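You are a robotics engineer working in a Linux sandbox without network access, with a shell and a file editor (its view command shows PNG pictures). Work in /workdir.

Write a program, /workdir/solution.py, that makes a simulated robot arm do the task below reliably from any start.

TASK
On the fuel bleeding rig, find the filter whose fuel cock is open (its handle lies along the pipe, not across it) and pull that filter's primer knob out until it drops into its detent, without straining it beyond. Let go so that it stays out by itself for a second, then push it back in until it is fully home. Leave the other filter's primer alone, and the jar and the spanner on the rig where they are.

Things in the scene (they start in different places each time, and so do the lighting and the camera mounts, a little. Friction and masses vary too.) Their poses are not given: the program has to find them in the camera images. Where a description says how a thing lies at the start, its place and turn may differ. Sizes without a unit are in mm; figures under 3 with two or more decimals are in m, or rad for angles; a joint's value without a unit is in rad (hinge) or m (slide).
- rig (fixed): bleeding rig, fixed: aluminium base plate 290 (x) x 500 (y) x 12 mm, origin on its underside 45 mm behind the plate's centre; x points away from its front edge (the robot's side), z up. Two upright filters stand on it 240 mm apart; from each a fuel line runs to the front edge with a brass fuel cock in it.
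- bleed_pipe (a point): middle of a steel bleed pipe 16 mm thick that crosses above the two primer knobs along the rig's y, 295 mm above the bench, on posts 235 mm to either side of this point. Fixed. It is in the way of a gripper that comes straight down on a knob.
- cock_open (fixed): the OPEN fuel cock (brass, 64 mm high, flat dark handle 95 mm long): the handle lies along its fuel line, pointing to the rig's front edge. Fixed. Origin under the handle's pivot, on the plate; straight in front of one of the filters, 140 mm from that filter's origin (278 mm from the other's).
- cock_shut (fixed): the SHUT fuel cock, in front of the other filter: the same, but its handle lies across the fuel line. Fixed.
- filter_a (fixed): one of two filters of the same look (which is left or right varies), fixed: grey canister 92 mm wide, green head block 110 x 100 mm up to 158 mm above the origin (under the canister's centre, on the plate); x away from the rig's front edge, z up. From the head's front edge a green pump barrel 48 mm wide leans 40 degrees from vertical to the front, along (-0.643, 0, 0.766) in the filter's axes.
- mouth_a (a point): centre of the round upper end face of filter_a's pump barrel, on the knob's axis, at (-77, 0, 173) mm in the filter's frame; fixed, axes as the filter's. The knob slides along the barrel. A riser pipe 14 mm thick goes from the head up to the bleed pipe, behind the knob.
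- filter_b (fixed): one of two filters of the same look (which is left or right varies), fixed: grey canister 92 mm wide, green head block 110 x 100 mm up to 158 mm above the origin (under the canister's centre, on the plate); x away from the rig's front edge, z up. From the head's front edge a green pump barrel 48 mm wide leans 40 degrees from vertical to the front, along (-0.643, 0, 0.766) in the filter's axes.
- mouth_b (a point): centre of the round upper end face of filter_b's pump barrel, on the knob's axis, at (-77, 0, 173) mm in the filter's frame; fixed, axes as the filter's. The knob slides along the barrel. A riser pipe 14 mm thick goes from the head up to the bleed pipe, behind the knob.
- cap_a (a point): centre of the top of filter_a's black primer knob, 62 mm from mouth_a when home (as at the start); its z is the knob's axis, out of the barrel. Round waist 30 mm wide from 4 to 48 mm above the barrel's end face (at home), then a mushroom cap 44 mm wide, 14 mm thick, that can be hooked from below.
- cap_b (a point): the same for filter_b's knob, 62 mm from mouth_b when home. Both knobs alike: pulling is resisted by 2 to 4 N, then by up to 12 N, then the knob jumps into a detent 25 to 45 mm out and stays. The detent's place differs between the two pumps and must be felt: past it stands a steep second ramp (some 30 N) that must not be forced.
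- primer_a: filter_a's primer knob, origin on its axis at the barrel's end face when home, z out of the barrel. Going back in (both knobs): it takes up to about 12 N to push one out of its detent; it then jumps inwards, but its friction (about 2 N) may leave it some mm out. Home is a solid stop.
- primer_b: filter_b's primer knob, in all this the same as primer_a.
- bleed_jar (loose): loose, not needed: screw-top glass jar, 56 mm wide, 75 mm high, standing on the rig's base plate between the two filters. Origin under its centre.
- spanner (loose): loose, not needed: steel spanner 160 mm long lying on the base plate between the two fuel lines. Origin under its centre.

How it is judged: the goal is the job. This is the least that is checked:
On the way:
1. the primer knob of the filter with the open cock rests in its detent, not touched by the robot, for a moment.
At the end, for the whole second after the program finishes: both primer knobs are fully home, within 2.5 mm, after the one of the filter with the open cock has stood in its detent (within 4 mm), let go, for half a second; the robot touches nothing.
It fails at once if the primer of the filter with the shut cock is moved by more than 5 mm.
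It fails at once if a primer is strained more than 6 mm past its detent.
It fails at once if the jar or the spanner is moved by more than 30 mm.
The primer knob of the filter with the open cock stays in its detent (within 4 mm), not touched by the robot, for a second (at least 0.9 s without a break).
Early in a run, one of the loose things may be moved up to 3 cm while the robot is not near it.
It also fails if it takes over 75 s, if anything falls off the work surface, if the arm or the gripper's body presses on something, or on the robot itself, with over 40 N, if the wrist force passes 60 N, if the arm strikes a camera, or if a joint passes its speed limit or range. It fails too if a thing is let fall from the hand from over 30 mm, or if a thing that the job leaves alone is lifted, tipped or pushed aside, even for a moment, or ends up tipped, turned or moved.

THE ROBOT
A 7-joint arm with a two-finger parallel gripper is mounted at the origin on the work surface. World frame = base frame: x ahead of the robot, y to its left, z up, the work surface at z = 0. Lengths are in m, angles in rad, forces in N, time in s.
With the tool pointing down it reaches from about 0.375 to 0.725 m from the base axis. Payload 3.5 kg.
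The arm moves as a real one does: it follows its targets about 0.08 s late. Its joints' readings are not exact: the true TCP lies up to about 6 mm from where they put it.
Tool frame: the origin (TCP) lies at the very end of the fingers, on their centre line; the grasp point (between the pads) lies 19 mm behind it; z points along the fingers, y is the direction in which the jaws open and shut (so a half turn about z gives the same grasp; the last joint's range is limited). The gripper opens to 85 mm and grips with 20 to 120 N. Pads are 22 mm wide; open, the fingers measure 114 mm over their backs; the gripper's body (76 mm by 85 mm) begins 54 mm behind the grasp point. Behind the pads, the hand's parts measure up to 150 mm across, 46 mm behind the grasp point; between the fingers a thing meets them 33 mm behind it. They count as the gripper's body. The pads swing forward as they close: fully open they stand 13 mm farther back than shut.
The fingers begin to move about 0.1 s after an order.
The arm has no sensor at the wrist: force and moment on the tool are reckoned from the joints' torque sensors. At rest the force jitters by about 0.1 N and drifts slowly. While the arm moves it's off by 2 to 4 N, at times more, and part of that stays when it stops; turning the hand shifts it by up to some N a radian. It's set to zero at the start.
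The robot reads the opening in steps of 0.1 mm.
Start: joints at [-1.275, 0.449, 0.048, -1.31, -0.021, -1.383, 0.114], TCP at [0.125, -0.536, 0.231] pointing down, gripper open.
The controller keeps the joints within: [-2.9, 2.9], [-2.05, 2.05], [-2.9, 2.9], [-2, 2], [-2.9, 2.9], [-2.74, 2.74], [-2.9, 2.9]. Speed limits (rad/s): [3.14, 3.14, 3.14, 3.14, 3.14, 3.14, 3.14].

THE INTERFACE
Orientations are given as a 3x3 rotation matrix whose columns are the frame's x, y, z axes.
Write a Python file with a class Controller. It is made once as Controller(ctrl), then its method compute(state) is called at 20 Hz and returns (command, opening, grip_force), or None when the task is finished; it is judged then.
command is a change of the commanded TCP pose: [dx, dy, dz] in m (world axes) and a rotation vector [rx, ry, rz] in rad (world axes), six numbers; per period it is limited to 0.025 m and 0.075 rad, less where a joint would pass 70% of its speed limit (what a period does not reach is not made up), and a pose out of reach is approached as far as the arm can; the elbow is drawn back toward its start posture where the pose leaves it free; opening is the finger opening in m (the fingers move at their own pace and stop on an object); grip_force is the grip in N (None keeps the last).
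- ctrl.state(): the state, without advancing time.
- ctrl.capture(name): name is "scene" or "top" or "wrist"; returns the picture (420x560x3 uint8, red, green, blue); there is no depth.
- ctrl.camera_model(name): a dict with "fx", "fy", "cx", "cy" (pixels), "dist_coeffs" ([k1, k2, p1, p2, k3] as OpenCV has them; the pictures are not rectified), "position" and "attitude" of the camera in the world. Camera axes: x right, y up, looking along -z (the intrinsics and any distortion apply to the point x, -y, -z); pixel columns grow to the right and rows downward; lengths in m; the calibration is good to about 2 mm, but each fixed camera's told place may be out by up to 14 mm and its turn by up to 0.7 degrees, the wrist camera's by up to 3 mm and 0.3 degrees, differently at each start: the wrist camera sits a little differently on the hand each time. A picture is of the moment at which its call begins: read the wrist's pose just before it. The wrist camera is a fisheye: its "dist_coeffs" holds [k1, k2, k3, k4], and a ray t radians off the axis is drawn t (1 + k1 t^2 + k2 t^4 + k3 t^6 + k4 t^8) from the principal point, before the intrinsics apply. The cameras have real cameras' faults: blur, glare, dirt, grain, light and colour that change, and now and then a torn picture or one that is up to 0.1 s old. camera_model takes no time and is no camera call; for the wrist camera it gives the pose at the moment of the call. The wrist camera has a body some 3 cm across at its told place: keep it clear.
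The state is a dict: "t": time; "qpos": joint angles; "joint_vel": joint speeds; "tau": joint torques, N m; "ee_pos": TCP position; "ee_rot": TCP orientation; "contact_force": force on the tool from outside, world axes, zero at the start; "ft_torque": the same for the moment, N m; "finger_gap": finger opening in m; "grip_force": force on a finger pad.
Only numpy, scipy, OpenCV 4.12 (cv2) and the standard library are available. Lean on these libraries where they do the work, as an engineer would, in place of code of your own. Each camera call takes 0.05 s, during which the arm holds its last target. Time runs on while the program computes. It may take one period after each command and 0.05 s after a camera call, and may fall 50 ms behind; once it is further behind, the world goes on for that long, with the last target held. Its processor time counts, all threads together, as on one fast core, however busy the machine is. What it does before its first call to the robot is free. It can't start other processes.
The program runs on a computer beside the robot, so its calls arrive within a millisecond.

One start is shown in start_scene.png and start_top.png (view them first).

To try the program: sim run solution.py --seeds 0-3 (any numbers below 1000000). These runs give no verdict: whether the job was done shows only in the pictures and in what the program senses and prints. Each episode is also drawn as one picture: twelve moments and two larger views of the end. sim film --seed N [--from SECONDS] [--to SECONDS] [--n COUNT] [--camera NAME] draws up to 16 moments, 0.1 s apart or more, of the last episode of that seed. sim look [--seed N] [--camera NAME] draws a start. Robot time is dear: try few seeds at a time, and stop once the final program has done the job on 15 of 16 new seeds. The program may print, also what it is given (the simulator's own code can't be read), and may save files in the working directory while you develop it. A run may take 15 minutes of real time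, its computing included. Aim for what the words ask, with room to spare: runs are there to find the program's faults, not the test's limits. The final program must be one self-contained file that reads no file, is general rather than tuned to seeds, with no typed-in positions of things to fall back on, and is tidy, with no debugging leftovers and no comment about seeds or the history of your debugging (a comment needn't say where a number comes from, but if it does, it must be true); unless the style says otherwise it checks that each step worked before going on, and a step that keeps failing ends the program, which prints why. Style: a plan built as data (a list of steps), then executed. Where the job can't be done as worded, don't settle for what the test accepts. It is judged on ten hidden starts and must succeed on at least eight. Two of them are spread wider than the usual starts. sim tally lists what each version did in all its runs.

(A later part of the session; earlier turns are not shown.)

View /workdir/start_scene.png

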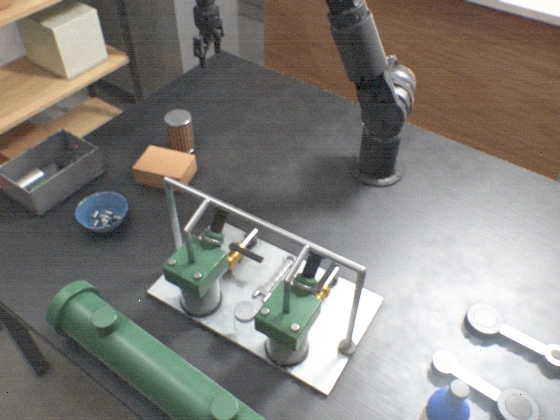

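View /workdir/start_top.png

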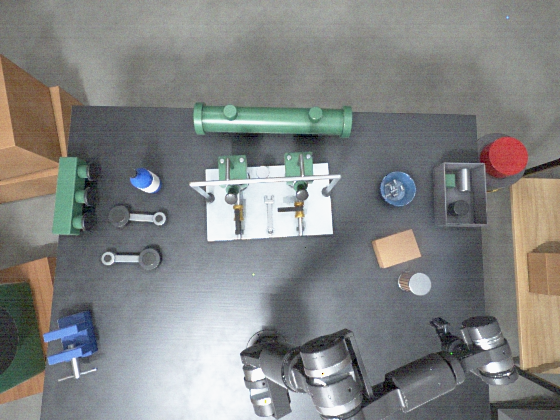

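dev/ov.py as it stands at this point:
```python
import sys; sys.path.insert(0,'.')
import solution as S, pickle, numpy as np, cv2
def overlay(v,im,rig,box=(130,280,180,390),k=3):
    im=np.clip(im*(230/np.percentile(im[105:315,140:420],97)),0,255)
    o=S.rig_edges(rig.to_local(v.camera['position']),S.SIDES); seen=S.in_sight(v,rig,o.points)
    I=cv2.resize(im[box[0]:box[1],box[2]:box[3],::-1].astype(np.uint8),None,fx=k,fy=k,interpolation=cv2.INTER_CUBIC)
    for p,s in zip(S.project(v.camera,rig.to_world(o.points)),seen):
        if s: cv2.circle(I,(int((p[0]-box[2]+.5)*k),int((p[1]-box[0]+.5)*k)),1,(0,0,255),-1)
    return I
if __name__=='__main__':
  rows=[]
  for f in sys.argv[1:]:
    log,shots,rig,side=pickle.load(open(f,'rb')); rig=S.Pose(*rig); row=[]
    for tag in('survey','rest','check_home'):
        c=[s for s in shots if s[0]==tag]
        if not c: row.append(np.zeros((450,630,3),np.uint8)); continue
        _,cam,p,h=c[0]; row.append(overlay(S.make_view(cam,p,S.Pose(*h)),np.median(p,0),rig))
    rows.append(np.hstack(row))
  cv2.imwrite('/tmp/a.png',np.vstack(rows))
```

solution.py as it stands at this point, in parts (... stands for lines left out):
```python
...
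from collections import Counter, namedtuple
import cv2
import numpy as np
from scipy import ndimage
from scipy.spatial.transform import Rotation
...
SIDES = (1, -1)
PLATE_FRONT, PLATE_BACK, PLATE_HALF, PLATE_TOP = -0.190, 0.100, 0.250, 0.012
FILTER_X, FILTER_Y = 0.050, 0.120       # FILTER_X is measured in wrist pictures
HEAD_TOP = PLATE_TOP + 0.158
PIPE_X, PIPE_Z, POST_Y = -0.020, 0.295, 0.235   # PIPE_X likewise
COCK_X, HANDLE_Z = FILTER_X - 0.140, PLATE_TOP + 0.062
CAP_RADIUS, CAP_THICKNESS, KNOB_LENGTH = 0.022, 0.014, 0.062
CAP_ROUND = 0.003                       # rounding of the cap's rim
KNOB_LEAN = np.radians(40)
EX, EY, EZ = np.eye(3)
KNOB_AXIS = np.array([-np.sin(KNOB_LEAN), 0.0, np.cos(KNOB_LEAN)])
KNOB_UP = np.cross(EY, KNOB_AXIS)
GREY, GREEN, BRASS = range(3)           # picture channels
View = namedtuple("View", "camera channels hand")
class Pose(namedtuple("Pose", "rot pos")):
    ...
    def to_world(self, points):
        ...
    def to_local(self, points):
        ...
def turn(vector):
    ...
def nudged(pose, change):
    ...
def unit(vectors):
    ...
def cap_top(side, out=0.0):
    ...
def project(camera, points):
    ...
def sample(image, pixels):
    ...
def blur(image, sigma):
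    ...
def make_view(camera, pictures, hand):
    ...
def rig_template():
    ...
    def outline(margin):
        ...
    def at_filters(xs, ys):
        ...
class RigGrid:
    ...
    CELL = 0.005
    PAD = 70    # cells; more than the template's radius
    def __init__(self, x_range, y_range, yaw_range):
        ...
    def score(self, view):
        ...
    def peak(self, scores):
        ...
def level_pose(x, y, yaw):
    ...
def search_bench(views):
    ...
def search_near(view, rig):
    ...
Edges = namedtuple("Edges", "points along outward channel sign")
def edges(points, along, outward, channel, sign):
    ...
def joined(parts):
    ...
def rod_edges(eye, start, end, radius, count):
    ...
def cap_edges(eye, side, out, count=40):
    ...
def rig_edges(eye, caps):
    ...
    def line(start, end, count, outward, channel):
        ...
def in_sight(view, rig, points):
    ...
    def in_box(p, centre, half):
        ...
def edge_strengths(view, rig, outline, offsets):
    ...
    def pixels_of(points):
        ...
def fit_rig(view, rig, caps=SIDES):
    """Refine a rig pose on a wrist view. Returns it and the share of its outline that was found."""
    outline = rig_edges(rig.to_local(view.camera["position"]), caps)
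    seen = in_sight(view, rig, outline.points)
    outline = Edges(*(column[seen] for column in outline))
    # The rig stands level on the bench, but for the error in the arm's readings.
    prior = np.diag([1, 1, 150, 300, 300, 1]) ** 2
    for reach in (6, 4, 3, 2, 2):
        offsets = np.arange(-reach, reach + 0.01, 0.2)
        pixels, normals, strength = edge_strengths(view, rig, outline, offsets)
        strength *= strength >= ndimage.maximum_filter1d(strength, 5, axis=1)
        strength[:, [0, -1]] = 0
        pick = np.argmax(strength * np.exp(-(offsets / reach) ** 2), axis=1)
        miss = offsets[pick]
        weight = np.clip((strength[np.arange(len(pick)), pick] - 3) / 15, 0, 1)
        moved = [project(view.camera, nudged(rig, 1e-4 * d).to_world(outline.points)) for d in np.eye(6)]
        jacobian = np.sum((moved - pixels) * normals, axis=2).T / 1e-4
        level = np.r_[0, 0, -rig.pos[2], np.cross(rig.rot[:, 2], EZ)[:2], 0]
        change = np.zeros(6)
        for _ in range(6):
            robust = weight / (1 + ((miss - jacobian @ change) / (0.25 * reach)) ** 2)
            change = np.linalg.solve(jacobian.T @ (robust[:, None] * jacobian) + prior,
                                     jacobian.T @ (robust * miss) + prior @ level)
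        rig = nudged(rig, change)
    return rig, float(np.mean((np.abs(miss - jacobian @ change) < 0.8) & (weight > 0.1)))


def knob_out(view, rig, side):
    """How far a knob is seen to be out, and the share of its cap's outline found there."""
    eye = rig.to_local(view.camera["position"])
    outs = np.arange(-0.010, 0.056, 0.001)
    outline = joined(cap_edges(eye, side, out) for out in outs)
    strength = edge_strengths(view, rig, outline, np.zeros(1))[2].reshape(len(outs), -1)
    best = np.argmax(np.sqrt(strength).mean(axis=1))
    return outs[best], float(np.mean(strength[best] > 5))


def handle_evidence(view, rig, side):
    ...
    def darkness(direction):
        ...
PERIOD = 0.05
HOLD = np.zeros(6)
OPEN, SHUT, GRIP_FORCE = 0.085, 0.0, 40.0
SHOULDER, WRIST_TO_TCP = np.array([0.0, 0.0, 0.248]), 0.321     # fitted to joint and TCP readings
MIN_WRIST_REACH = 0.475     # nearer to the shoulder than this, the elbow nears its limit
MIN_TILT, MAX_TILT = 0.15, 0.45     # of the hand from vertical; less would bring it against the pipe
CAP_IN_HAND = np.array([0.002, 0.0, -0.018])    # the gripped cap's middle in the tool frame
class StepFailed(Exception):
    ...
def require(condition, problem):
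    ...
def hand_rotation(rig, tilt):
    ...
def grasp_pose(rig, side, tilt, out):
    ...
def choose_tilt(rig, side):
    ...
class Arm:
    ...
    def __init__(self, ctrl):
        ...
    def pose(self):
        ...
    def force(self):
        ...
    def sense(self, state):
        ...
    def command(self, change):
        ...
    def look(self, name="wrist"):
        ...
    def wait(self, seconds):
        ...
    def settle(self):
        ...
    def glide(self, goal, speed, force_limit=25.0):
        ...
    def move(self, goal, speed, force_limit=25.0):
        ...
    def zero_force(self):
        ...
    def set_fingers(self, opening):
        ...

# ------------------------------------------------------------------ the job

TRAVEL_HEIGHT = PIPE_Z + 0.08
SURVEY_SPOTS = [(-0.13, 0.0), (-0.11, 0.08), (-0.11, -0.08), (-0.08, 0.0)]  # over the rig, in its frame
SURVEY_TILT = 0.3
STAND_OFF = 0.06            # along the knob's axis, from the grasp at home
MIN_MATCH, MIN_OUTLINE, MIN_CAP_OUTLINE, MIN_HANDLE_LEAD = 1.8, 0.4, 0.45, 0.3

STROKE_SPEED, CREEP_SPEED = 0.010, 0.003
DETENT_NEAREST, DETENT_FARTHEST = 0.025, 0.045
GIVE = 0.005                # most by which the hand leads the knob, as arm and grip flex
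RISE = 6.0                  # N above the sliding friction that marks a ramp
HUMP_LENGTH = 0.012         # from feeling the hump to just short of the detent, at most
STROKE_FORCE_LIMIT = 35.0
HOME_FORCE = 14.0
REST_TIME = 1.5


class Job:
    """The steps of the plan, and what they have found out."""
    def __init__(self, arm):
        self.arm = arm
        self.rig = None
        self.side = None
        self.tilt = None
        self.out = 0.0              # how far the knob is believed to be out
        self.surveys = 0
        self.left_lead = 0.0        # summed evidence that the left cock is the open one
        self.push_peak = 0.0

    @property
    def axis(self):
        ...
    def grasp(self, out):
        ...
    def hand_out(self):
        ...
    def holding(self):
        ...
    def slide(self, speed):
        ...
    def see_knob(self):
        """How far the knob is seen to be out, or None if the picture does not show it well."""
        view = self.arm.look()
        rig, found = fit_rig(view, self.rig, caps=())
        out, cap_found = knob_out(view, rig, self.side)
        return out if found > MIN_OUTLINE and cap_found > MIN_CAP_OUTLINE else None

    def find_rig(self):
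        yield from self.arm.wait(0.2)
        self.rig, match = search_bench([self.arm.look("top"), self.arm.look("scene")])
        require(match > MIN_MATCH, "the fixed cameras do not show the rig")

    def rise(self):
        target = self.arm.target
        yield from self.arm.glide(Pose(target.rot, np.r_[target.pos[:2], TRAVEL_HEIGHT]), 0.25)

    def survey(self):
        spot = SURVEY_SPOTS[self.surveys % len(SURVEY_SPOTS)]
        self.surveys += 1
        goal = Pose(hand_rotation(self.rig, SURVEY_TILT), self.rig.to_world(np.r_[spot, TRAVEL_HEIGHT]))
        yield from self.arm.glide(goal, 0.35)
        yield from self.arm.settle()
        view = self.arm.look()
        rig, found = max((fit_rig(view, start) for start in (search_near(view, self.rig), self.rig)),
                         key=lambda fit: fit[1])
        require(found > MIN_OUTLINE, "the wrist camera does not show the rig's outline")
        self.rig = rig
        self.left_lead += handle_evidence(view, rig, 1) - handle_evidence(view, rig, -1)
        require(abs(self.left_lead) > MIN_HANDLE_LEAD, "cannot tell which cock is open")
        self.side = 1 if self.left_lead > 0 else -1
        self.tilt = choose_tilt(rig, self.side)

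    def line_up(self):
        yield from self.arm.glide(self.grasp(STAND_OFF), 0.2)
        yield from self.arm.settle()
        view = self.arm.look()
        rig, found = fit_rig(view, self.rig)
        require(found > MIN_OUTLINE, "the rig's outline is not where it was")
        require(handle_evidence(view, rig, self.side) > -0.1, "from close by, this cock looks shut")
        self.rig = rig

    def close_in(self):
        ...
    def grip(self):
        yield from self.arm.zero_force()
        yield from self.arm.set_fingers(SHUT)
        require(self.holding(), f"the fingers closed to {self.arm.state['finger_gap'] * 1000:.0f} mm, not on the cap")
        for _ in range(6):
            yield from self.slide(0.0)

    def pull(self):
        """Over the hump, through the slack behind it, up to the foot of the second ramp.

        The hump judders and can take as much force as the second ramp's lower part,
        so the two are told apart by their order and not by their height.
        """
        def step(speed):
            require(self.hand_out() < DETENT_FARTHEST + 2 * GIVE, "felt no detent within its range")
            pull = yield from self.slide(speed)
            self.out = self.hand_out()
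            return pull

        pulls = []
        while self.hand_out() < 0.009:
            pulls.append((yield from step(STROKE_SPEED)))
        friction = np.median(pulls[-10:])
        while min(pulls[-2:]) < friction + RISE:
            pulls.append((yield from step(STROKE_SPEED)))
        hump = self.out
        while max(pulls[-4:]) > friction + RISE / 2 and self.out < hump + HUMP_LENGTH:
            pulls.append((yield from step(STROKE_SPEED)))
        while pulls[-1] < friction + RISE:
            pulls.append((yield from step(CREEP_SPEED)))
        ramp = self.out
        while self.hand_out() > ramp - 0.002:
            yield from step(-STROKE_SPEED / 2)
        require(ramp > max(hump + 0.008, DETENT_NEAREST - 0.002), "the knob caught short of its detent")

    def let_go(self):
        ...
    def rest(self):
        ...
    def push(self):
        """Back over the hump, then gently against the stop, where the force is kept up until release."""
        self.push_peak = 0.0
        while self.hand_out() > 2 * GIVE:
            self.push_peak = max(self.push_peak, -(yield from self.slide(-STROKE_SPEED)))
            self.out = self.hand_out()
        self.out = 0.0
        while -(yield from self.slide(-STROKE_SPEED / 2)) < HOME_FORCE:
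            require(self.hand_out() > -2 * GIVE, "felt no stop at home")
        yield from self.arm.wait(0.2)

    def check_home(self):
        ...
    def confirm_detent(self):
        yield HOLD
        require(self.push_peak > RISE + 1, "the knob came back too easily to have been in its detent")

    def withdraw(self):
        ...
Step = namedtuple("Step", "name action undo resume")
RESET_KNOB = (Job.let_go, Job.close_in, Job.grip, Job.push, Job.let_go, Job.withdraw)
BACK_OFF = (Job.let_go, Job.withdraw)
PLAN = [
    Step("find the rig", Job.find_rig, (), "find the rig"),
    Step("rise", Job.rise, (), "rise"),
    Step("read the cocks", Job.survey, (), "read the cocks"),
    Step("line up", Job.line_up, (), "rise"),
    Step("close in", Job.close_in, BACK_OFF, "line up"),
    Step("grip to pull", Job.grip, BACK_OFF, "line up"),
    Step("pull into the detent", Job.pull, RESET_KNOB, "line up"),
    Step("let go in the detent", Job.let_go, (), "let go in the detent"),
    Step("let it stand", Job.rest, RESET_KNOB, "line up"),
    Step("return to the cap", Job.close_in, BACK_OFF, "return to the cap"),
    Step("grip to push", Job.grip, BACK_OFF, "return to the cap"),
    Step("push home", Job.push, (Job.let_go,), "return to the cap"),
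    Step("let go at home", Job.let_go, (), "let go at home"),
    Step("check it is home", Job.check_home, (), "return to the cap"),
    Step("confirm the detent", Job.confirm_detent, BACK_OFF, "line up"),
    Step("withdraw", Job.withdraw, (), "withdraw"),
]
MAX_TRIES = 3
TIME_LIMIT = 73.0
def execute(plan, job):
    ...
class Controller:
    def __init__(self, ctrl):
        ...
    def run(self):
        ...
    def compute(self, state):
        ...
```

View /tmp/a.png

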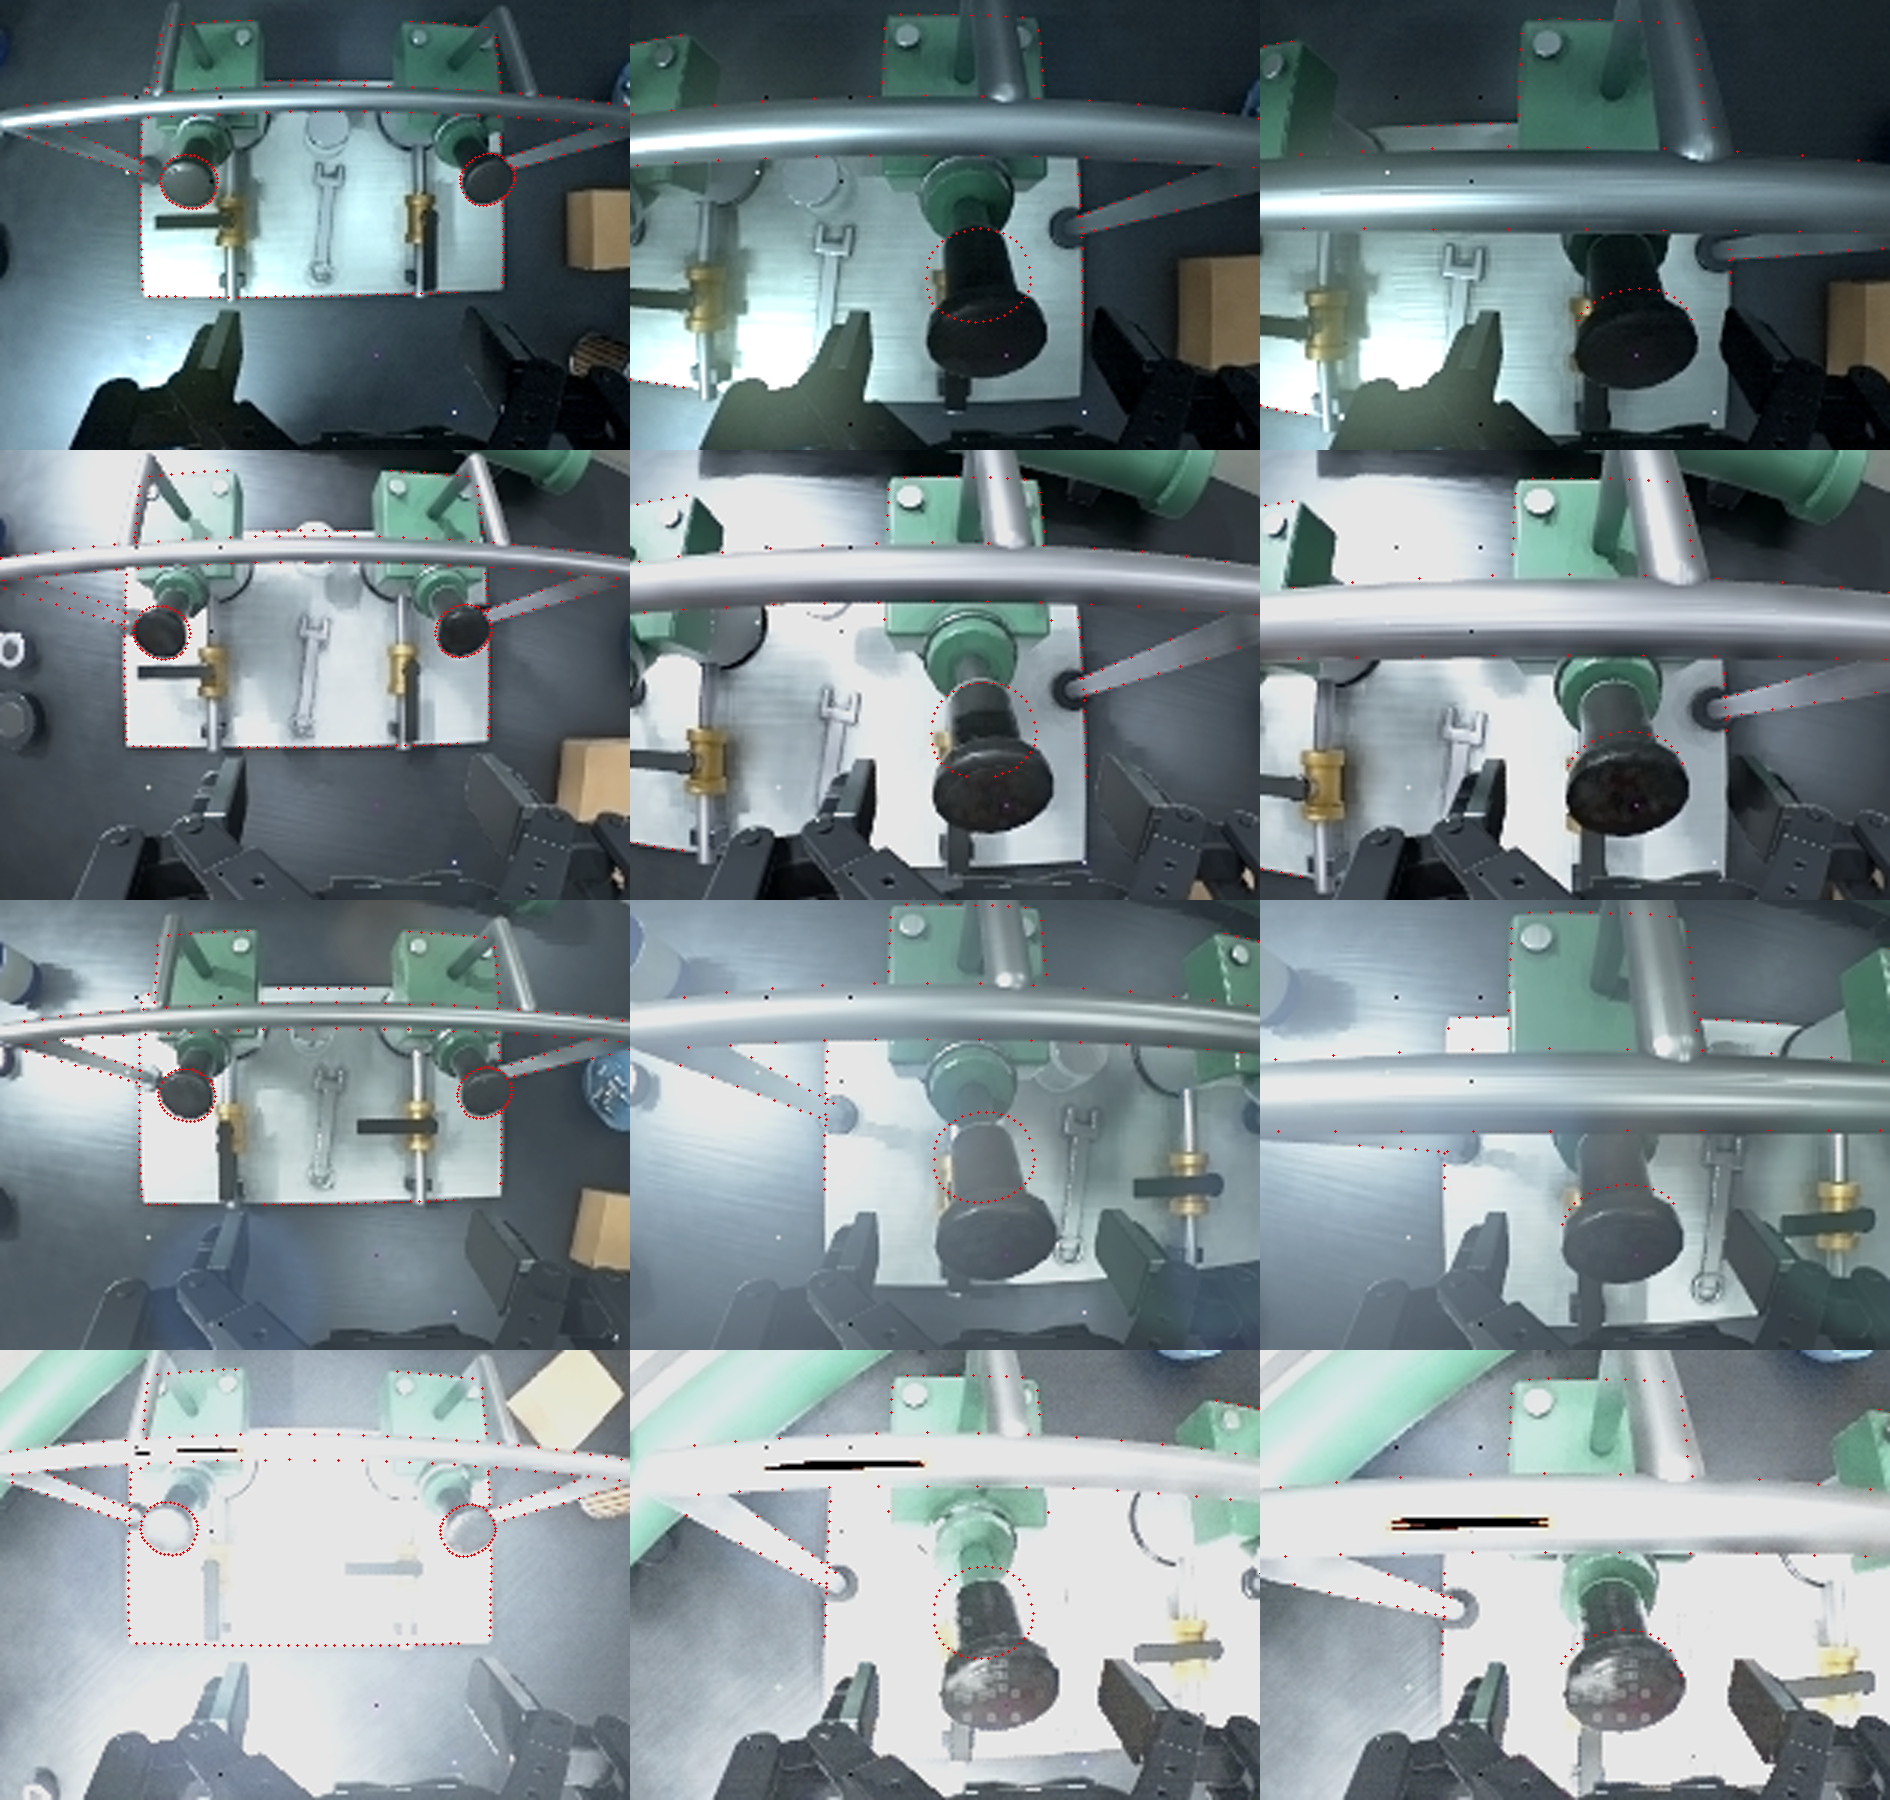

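```bash
cd /workdir; cat > dev/stress.py <<'E'
import sys; sys.path.insert(0,'.')
import solution as S, pickle, numpy as np, cv2, glob
rng=np.random.default_rng(0)
for f in sorted(glob.glob('data/r_*')):
    log,shots,rig,side=pickle.load(open(f,'rb')); rig=S.Pose(*rig); yaw=np.arctan2(rig.rot[1,0],rig.rot[0,0])
    _,cam,p,h=[s for s in shots if s[0]=='survey'][0]; v=S.make_view(cam,p,S.Pose(*h))
    good=[];bad=[];ok2=ok6=0
    for k in range(20):
        r0=S.level_pose(*(rig.pos[:2]+rng.uniform(-.03,.03,2)),yaw+rng.uniform(-.05,.05))
        st=[S.search_near(v,r0),r0]+[S.nudged(r0,np.r_[d,0,0,0,0]) for d in .018*np.array([[1,0],[-1,0],[0,1],[0,-1]])]
        F=[S.fit_rig(v,s) for s in st]; e=[np.linalg.norm(r.to_world(S.cap_top(side))-rig.to_world(S.cap_top(side))) for r,_ in F]
        for (r,q),x in zip(F,e): (good if x<.006 else bad).append(q)
        q=[x[1] for x in F]; ok2+=e[np.argmax(q[:2])]<.006; ok6+=e[np.argmax(q)]<.006
    print(len(good),np.percentile(good,[0,10,50]).round(2),len(bad),np.percentile(bad or [0],[50,90,100]).round(2),ok2,ok6)
d=pickle.load(open(sorted(glob.glob('data/p0*'))[0],'rb')); far=S.Pose(np.eye(3),np.array([0,-2,0.]))
truth='RLRRLRRLLLRLLRLRLLLLRLRL'
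for s in range(100,124):
    im=cv2.imread('looks/top_%d.png'%s)[...,::-1]; v=S.make_view(d['top'][0],[im]*3,far)
    r,m=S.search_bench([v]); r,q=S.fit_rig(v,r)
    print(s,truth[s-100],round(m,1),round(q,2),round(S.handle_evidence(v,r,1)-S.handle_evidence(v,r,-1),2))
E
python3 dev/stress.py
```

```text
62 [0.31 0.52 0.77] 58 [0.29 0.35 0.52] 20 20
51 [0.34 0.52 0.74] 69 [0.33 0.43 0.47] 20 20
46 [0.41 0.67 0.7 ] 74 [0.27 0.39 0.46] 20 20
48 [0.3  0.37 0.67] 72 [0.27 0.39 0.44] 15 20
100 R 4.7 0.84 -1.19
101 L 4.9 0.7 1.21
102 R 4.4 0.74 -0.66
103 R 4.7 0.72 -1.26
104 L 4.7 0.69 1.35
105 R 4.0 0.59 -0.71
106 R 4.7 0.77 -1.41
107 L 4.6 0.81 1.29
108 L 4.5 0.8 0.72
109 L 4.6 0.65 1.2
110 R 4.5 0.72 -0.65
111 L 4.5 0.76 1.19
112 L 4.8 0.77 0.84
113 R 4.6 0.76 -1.1
114 L 4.5 0.61 1.36
115 R 3.6 0.66 -0.35
116 L 2.2 0.26 0.06
117 L 4.7 0.77 1.32
118 L 3.9 0.76 0.45
119 L 4.7 0.61 0.9
120 R 4.7 0.79 -0.83
121 L 4.4 0.79 0.86
122 R 4.5 0.73 -1.07
123 L 4.8 0.75 0.88
```

```bash
cd /workdir; python3 - <<'E'
s=open('solution.py').read()
def rep(a,b):
    global s
    assert s.count(a)==1,a
    s=s.replace(a,b)
rep('''def knob_out(''','''def locate_rig(view, rough):
    """The best of several edge fits started round a rough pose, as `fit_rig` returns it."""
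    starts = [search_near(view, rough), rough]
    starts += [Pose(rough.rot, rough.pos + 0.018 * d) for d in (EX, -EX, EY, -EY)]
    return max((fit_rig(view, start) for start in starts), key=lambda fit: fit[1])


def knob_out(''')
rep("Refine a rig pose on a wrist view.","Refine a rig pose on a view.")
rep('''        rig, found = max((fit_rig(view, start) for start in (search_near(view, self.rig), self.rig)),
                         key=lambda fit: fit[1])
''','''        rig, found = locate_rig(view, self.rig)
''')
rep('''        self.left_lead += handle_evidence(view, rig, 1) - handle_evidence(view, rig, -1)
''','''        self.read_cocks(view, rig)
''')
rep('''    def find_rig(self):
        yield from self.arm.wait(0.2)
        self.rig, match = search_bench([self.arm.look("top"), self.arm.look("scene")])
        require(match > MIN_MATCH, "the fixed cameras do not show the rig")
''','''    def read_cocks(self, view, rig):
        self.left_lead += handle_evidence(view, rig, 1) - handle_evidence(view, rig, -1)

    def find_rig(self):
        yield from self.arm.wait(0.2)
        top = self.arm.look("top")
        self.rig, match = search_bench([top, self.arm.look("scene")])
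        require(match > MIN_MATCH, "the fixed cameras do not show the rig")
        rig_from_top, found = fit_rig(top, search_near(top, self.rig))
        if found > MIN_TOP_OUTLINE:
            self.read_cocks(top, rig_from_top)
''')
rep('''MIN_MATCH, MIN_OUTLINE, MIN_CAP_OUTLINE, MIN_HANDLE_LEAD = 1.8, 0.4, 0.45, 0.3
''','''
MIN_MATCH = 1.8             # template score of the rig in a fixed camera
MIN_OUTLINE = 0.45          # share of an outline that a wrist picture must show
MIN_TOP_OUTLINE = 0.55      # the same for the top camera
MIN_HANDLE_LEAD = 0.3       # of one cock's handle evidence over the other's
''')
rep("if found > MIN_OUTLINE and cap_found > MIN_CAP_OUTLINE else","if min(found, cap_found) > MIN_OUTLINE else")
rep('''        require(found > MIN_OUTLINE, "the rig's outline is not where it was")
''','''        shift = np.linalg.norm(rig.to_world(cap_top(self.side)) - self.rig.to_world(cap_top(self.side)))
        require(found > MIN_OUTLINE and shift < 0.008, "the rig's outline is not where it was")
''')
rep('''        for _ in range(6):
            yield from self.slide(0.0)
''','''        # The jaws have drawn the hand onto the knob's axis: keep it there.
        across = self.rig.rot[:, 1]
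        drawn = (self.arm.pose.pos - self.arm.target.pos) @ across * across
        self.rig = Pose(self.rig.rot, self.rig.pos + drawn)
        yield np.r_[drawn, 0, 0, 0]
        yield from self.arm.wait(0.3)
''')
rep('''        pulls = []
''','''        self.push_peak = 0.0
        pulls = []
''')
rep('''release."""
        self.push_peak = 0.0
''','''release."""
''')
rep('''        require(ramp > max(hump + 0.008, DETENT_NEAREST - 0.002), "the knob caught short of its detent")
''','''        yield from self.arm.wait(0.2)
        require(ramp > max(hump + HUMP_LENGTH, DETENT_NEAREST - 0.002), "the knob caught short of its detent")
        print(f"Felt the hump at {hump * 1000:.0f} mm and the second ramp at {ramp * 1000:.0f} mm.")
''')
rep("# from feeling the hump to just short of the detent, at most","# from feeling the hump to the slack just short of the detent")
rep("STROKE_FORCE_LIMIT = 35.0","STROKE_FORCE_LIMIT = 42.0")
rep('''        return out if min(found, cap_found) > MIN_OUTLINE else None
''','''        if min(found, cap_found) < MIN_OUTLINE:
            print("The knob is not seen well; going by feel.")
            return None
        print(f"The knob is seen {round(out * 1000)} mm out.")
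        return out
''')
rep('''        require(self.push_peak > RISE + 1, "the knob came back too easily to have been in its detent")
''','''        require(self.push_peak > RISE + 2, "the knob came back too easily to have been in its detent")
        print(f"It took {self.push_peak:.0f} N to push it out of the detent.")
''')
rep("        self.push_peak = 0.0\n\n    @property","        self.push_peak = 0.0        # the most force needed on the way back in\n\n    @property")
open('solution.py','w').write(s)
E
mkdir -p old; mv data/r_* old/
{ cat solution.py; cat <<'E'
MAX_TILT=MIN_TILT
_pull=Job.pull; _n=[0]
def pull(self):
    _n[0]+=1
    if _n[0]==1:
        while self.hand_out()<.019:
            yield from self.slide(STROKE_SPEED); self.out=self.hand_out()
        raise StepFailed('injected fault')
    yield from _pull(self)
Job.pull=pull
PLAN[:]=[s._replace(action=pull) if s.action is _pull else s for s in PLAN]
E
cat dev/logger.py; } > dev/forced.py; sim run dev/forced.py --seeds 4-5 | grep -v 'survey fit_rig'; python3 dev/plot.py data/r_*; cp /tmp/a.png /tmp/b.png; python3 dev/ov.py data/r_*
```

View /tmp/b.png

View /tmp/a.png

```text
seed 4: ran (45.59 s, 0.49 s of it while the program computed)
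  peaks (forces smoothed over 0.04 s; joint_speed as a share of its limit): {'wrist_N': 21.39, 'joint_speed': 0.21}
  printed:
      find_rig search_bench [0.5817 0.0217 0.     0.151  4.7563]
      find_rig fit_rig [ 0.59    0.0199 -0.0101  0.1458  0.771 ]
      find_rig handle_evidence 0.6005
      find_rig handle_evidence -0.5597
      survey handle_evidence 0.6183
      survey handle_evidence -0.6334
      survey choose_tilt 0.15
      line_up fit_rig [ 0.602   0.0253 -0.0039  0.1618  0.7118]
      line_up handle_evidence 0.1866
    'pull into the detent' failed: injected fault
      line_up fit_rig [ 0.602   0.0254 -0.0045  0.1621  0.7269]
      line_up handle_evidence 0.2197
    Felt the hump at 29 mm and the second ramp at 44 mm.
      pull out 0.0419 hand 0.0419 peak 0.0
      rest fit_rig [ 0.6014  0.0254 -0.0032  0.162   0.8333]
      rest knob_out [0.042 0.775]
    The knob is seen 42 mm out.
      push out 0.0000 hand -0.0017 peak 18.1
      check_home fit_rig [ 0.6013  0.0252 -0.0028  0.1606  0.7407]
      check_home knob_out [-0.001  0.575]
    The knob is seen -1 mm out.
    It took 18 N to push it out of the detent.
    Done: primed the left filter.
    /workdir/data/r_1799215194198858872.pkl q4min -1.660
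seed 5: ran (45.95 s, 0.5 s of it while the program computed)
  peaks (forces smoothed over 0.04 s; joint_speed as a share of its limit): {'wrist_N': 21.47, 'joint_speed': 0.21}
  printed:
      find_rig search_bench [ 0.6408 -0.04    0.     -0.1127  4.6095]
      find_rig fit_rig [ 0.6368 -0.0397 -0.0062 -0.1282  0.7806]
      find_rig handle_evidence -0.5002
      find_rig handle_evidence 0.5273
      survey handle_evidence -0.4813
      survey handle_evidence 0.6478
      survey choose_tilt 0.15
      line_up fit_rig [ 0.6449 -0.0351 -0.0022 -0.1179  0.7417]
      line_up handle_evidence 0.0483
    'pull into the detent' failed: injected fault
      line_up fit_rig [ 0.6451 -0.0351 -0.0024 -0.1184  0.7125]
      line_up handle_evidence 0.0398
    Felt the hump at 30 mm and the second ramp at 45 mm.
      pull out 0.0426 hand 0.0426 peak 0.0
      rest fit_rig [ 0.6444 -0.0346 -0.0011 -0.118   0.7714]
      rest knob_out [0.041 0.65 ]
    The knob is seen 41 mm out.
      push out 0.0000 hand -0.0035 peak 21.6
      check_home fit_rig [ 0.6438 -0.0355 -0.0003 -0.1169  0.678 ]
      check_home knob_out [-0.003  0.675]
    The knob is seen -3 mm out.
    It took 22 N to push it out of the detent.
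    Done: primed the right filter.
    /workdir/data/r_1799215194366943102.pkl q4min -1.575
seed 4 drawn, picture: /workdir/pics/film_12_4.png
seed 5 drawn, picture: /workdir/pics/film_12_5.png
2 run
```

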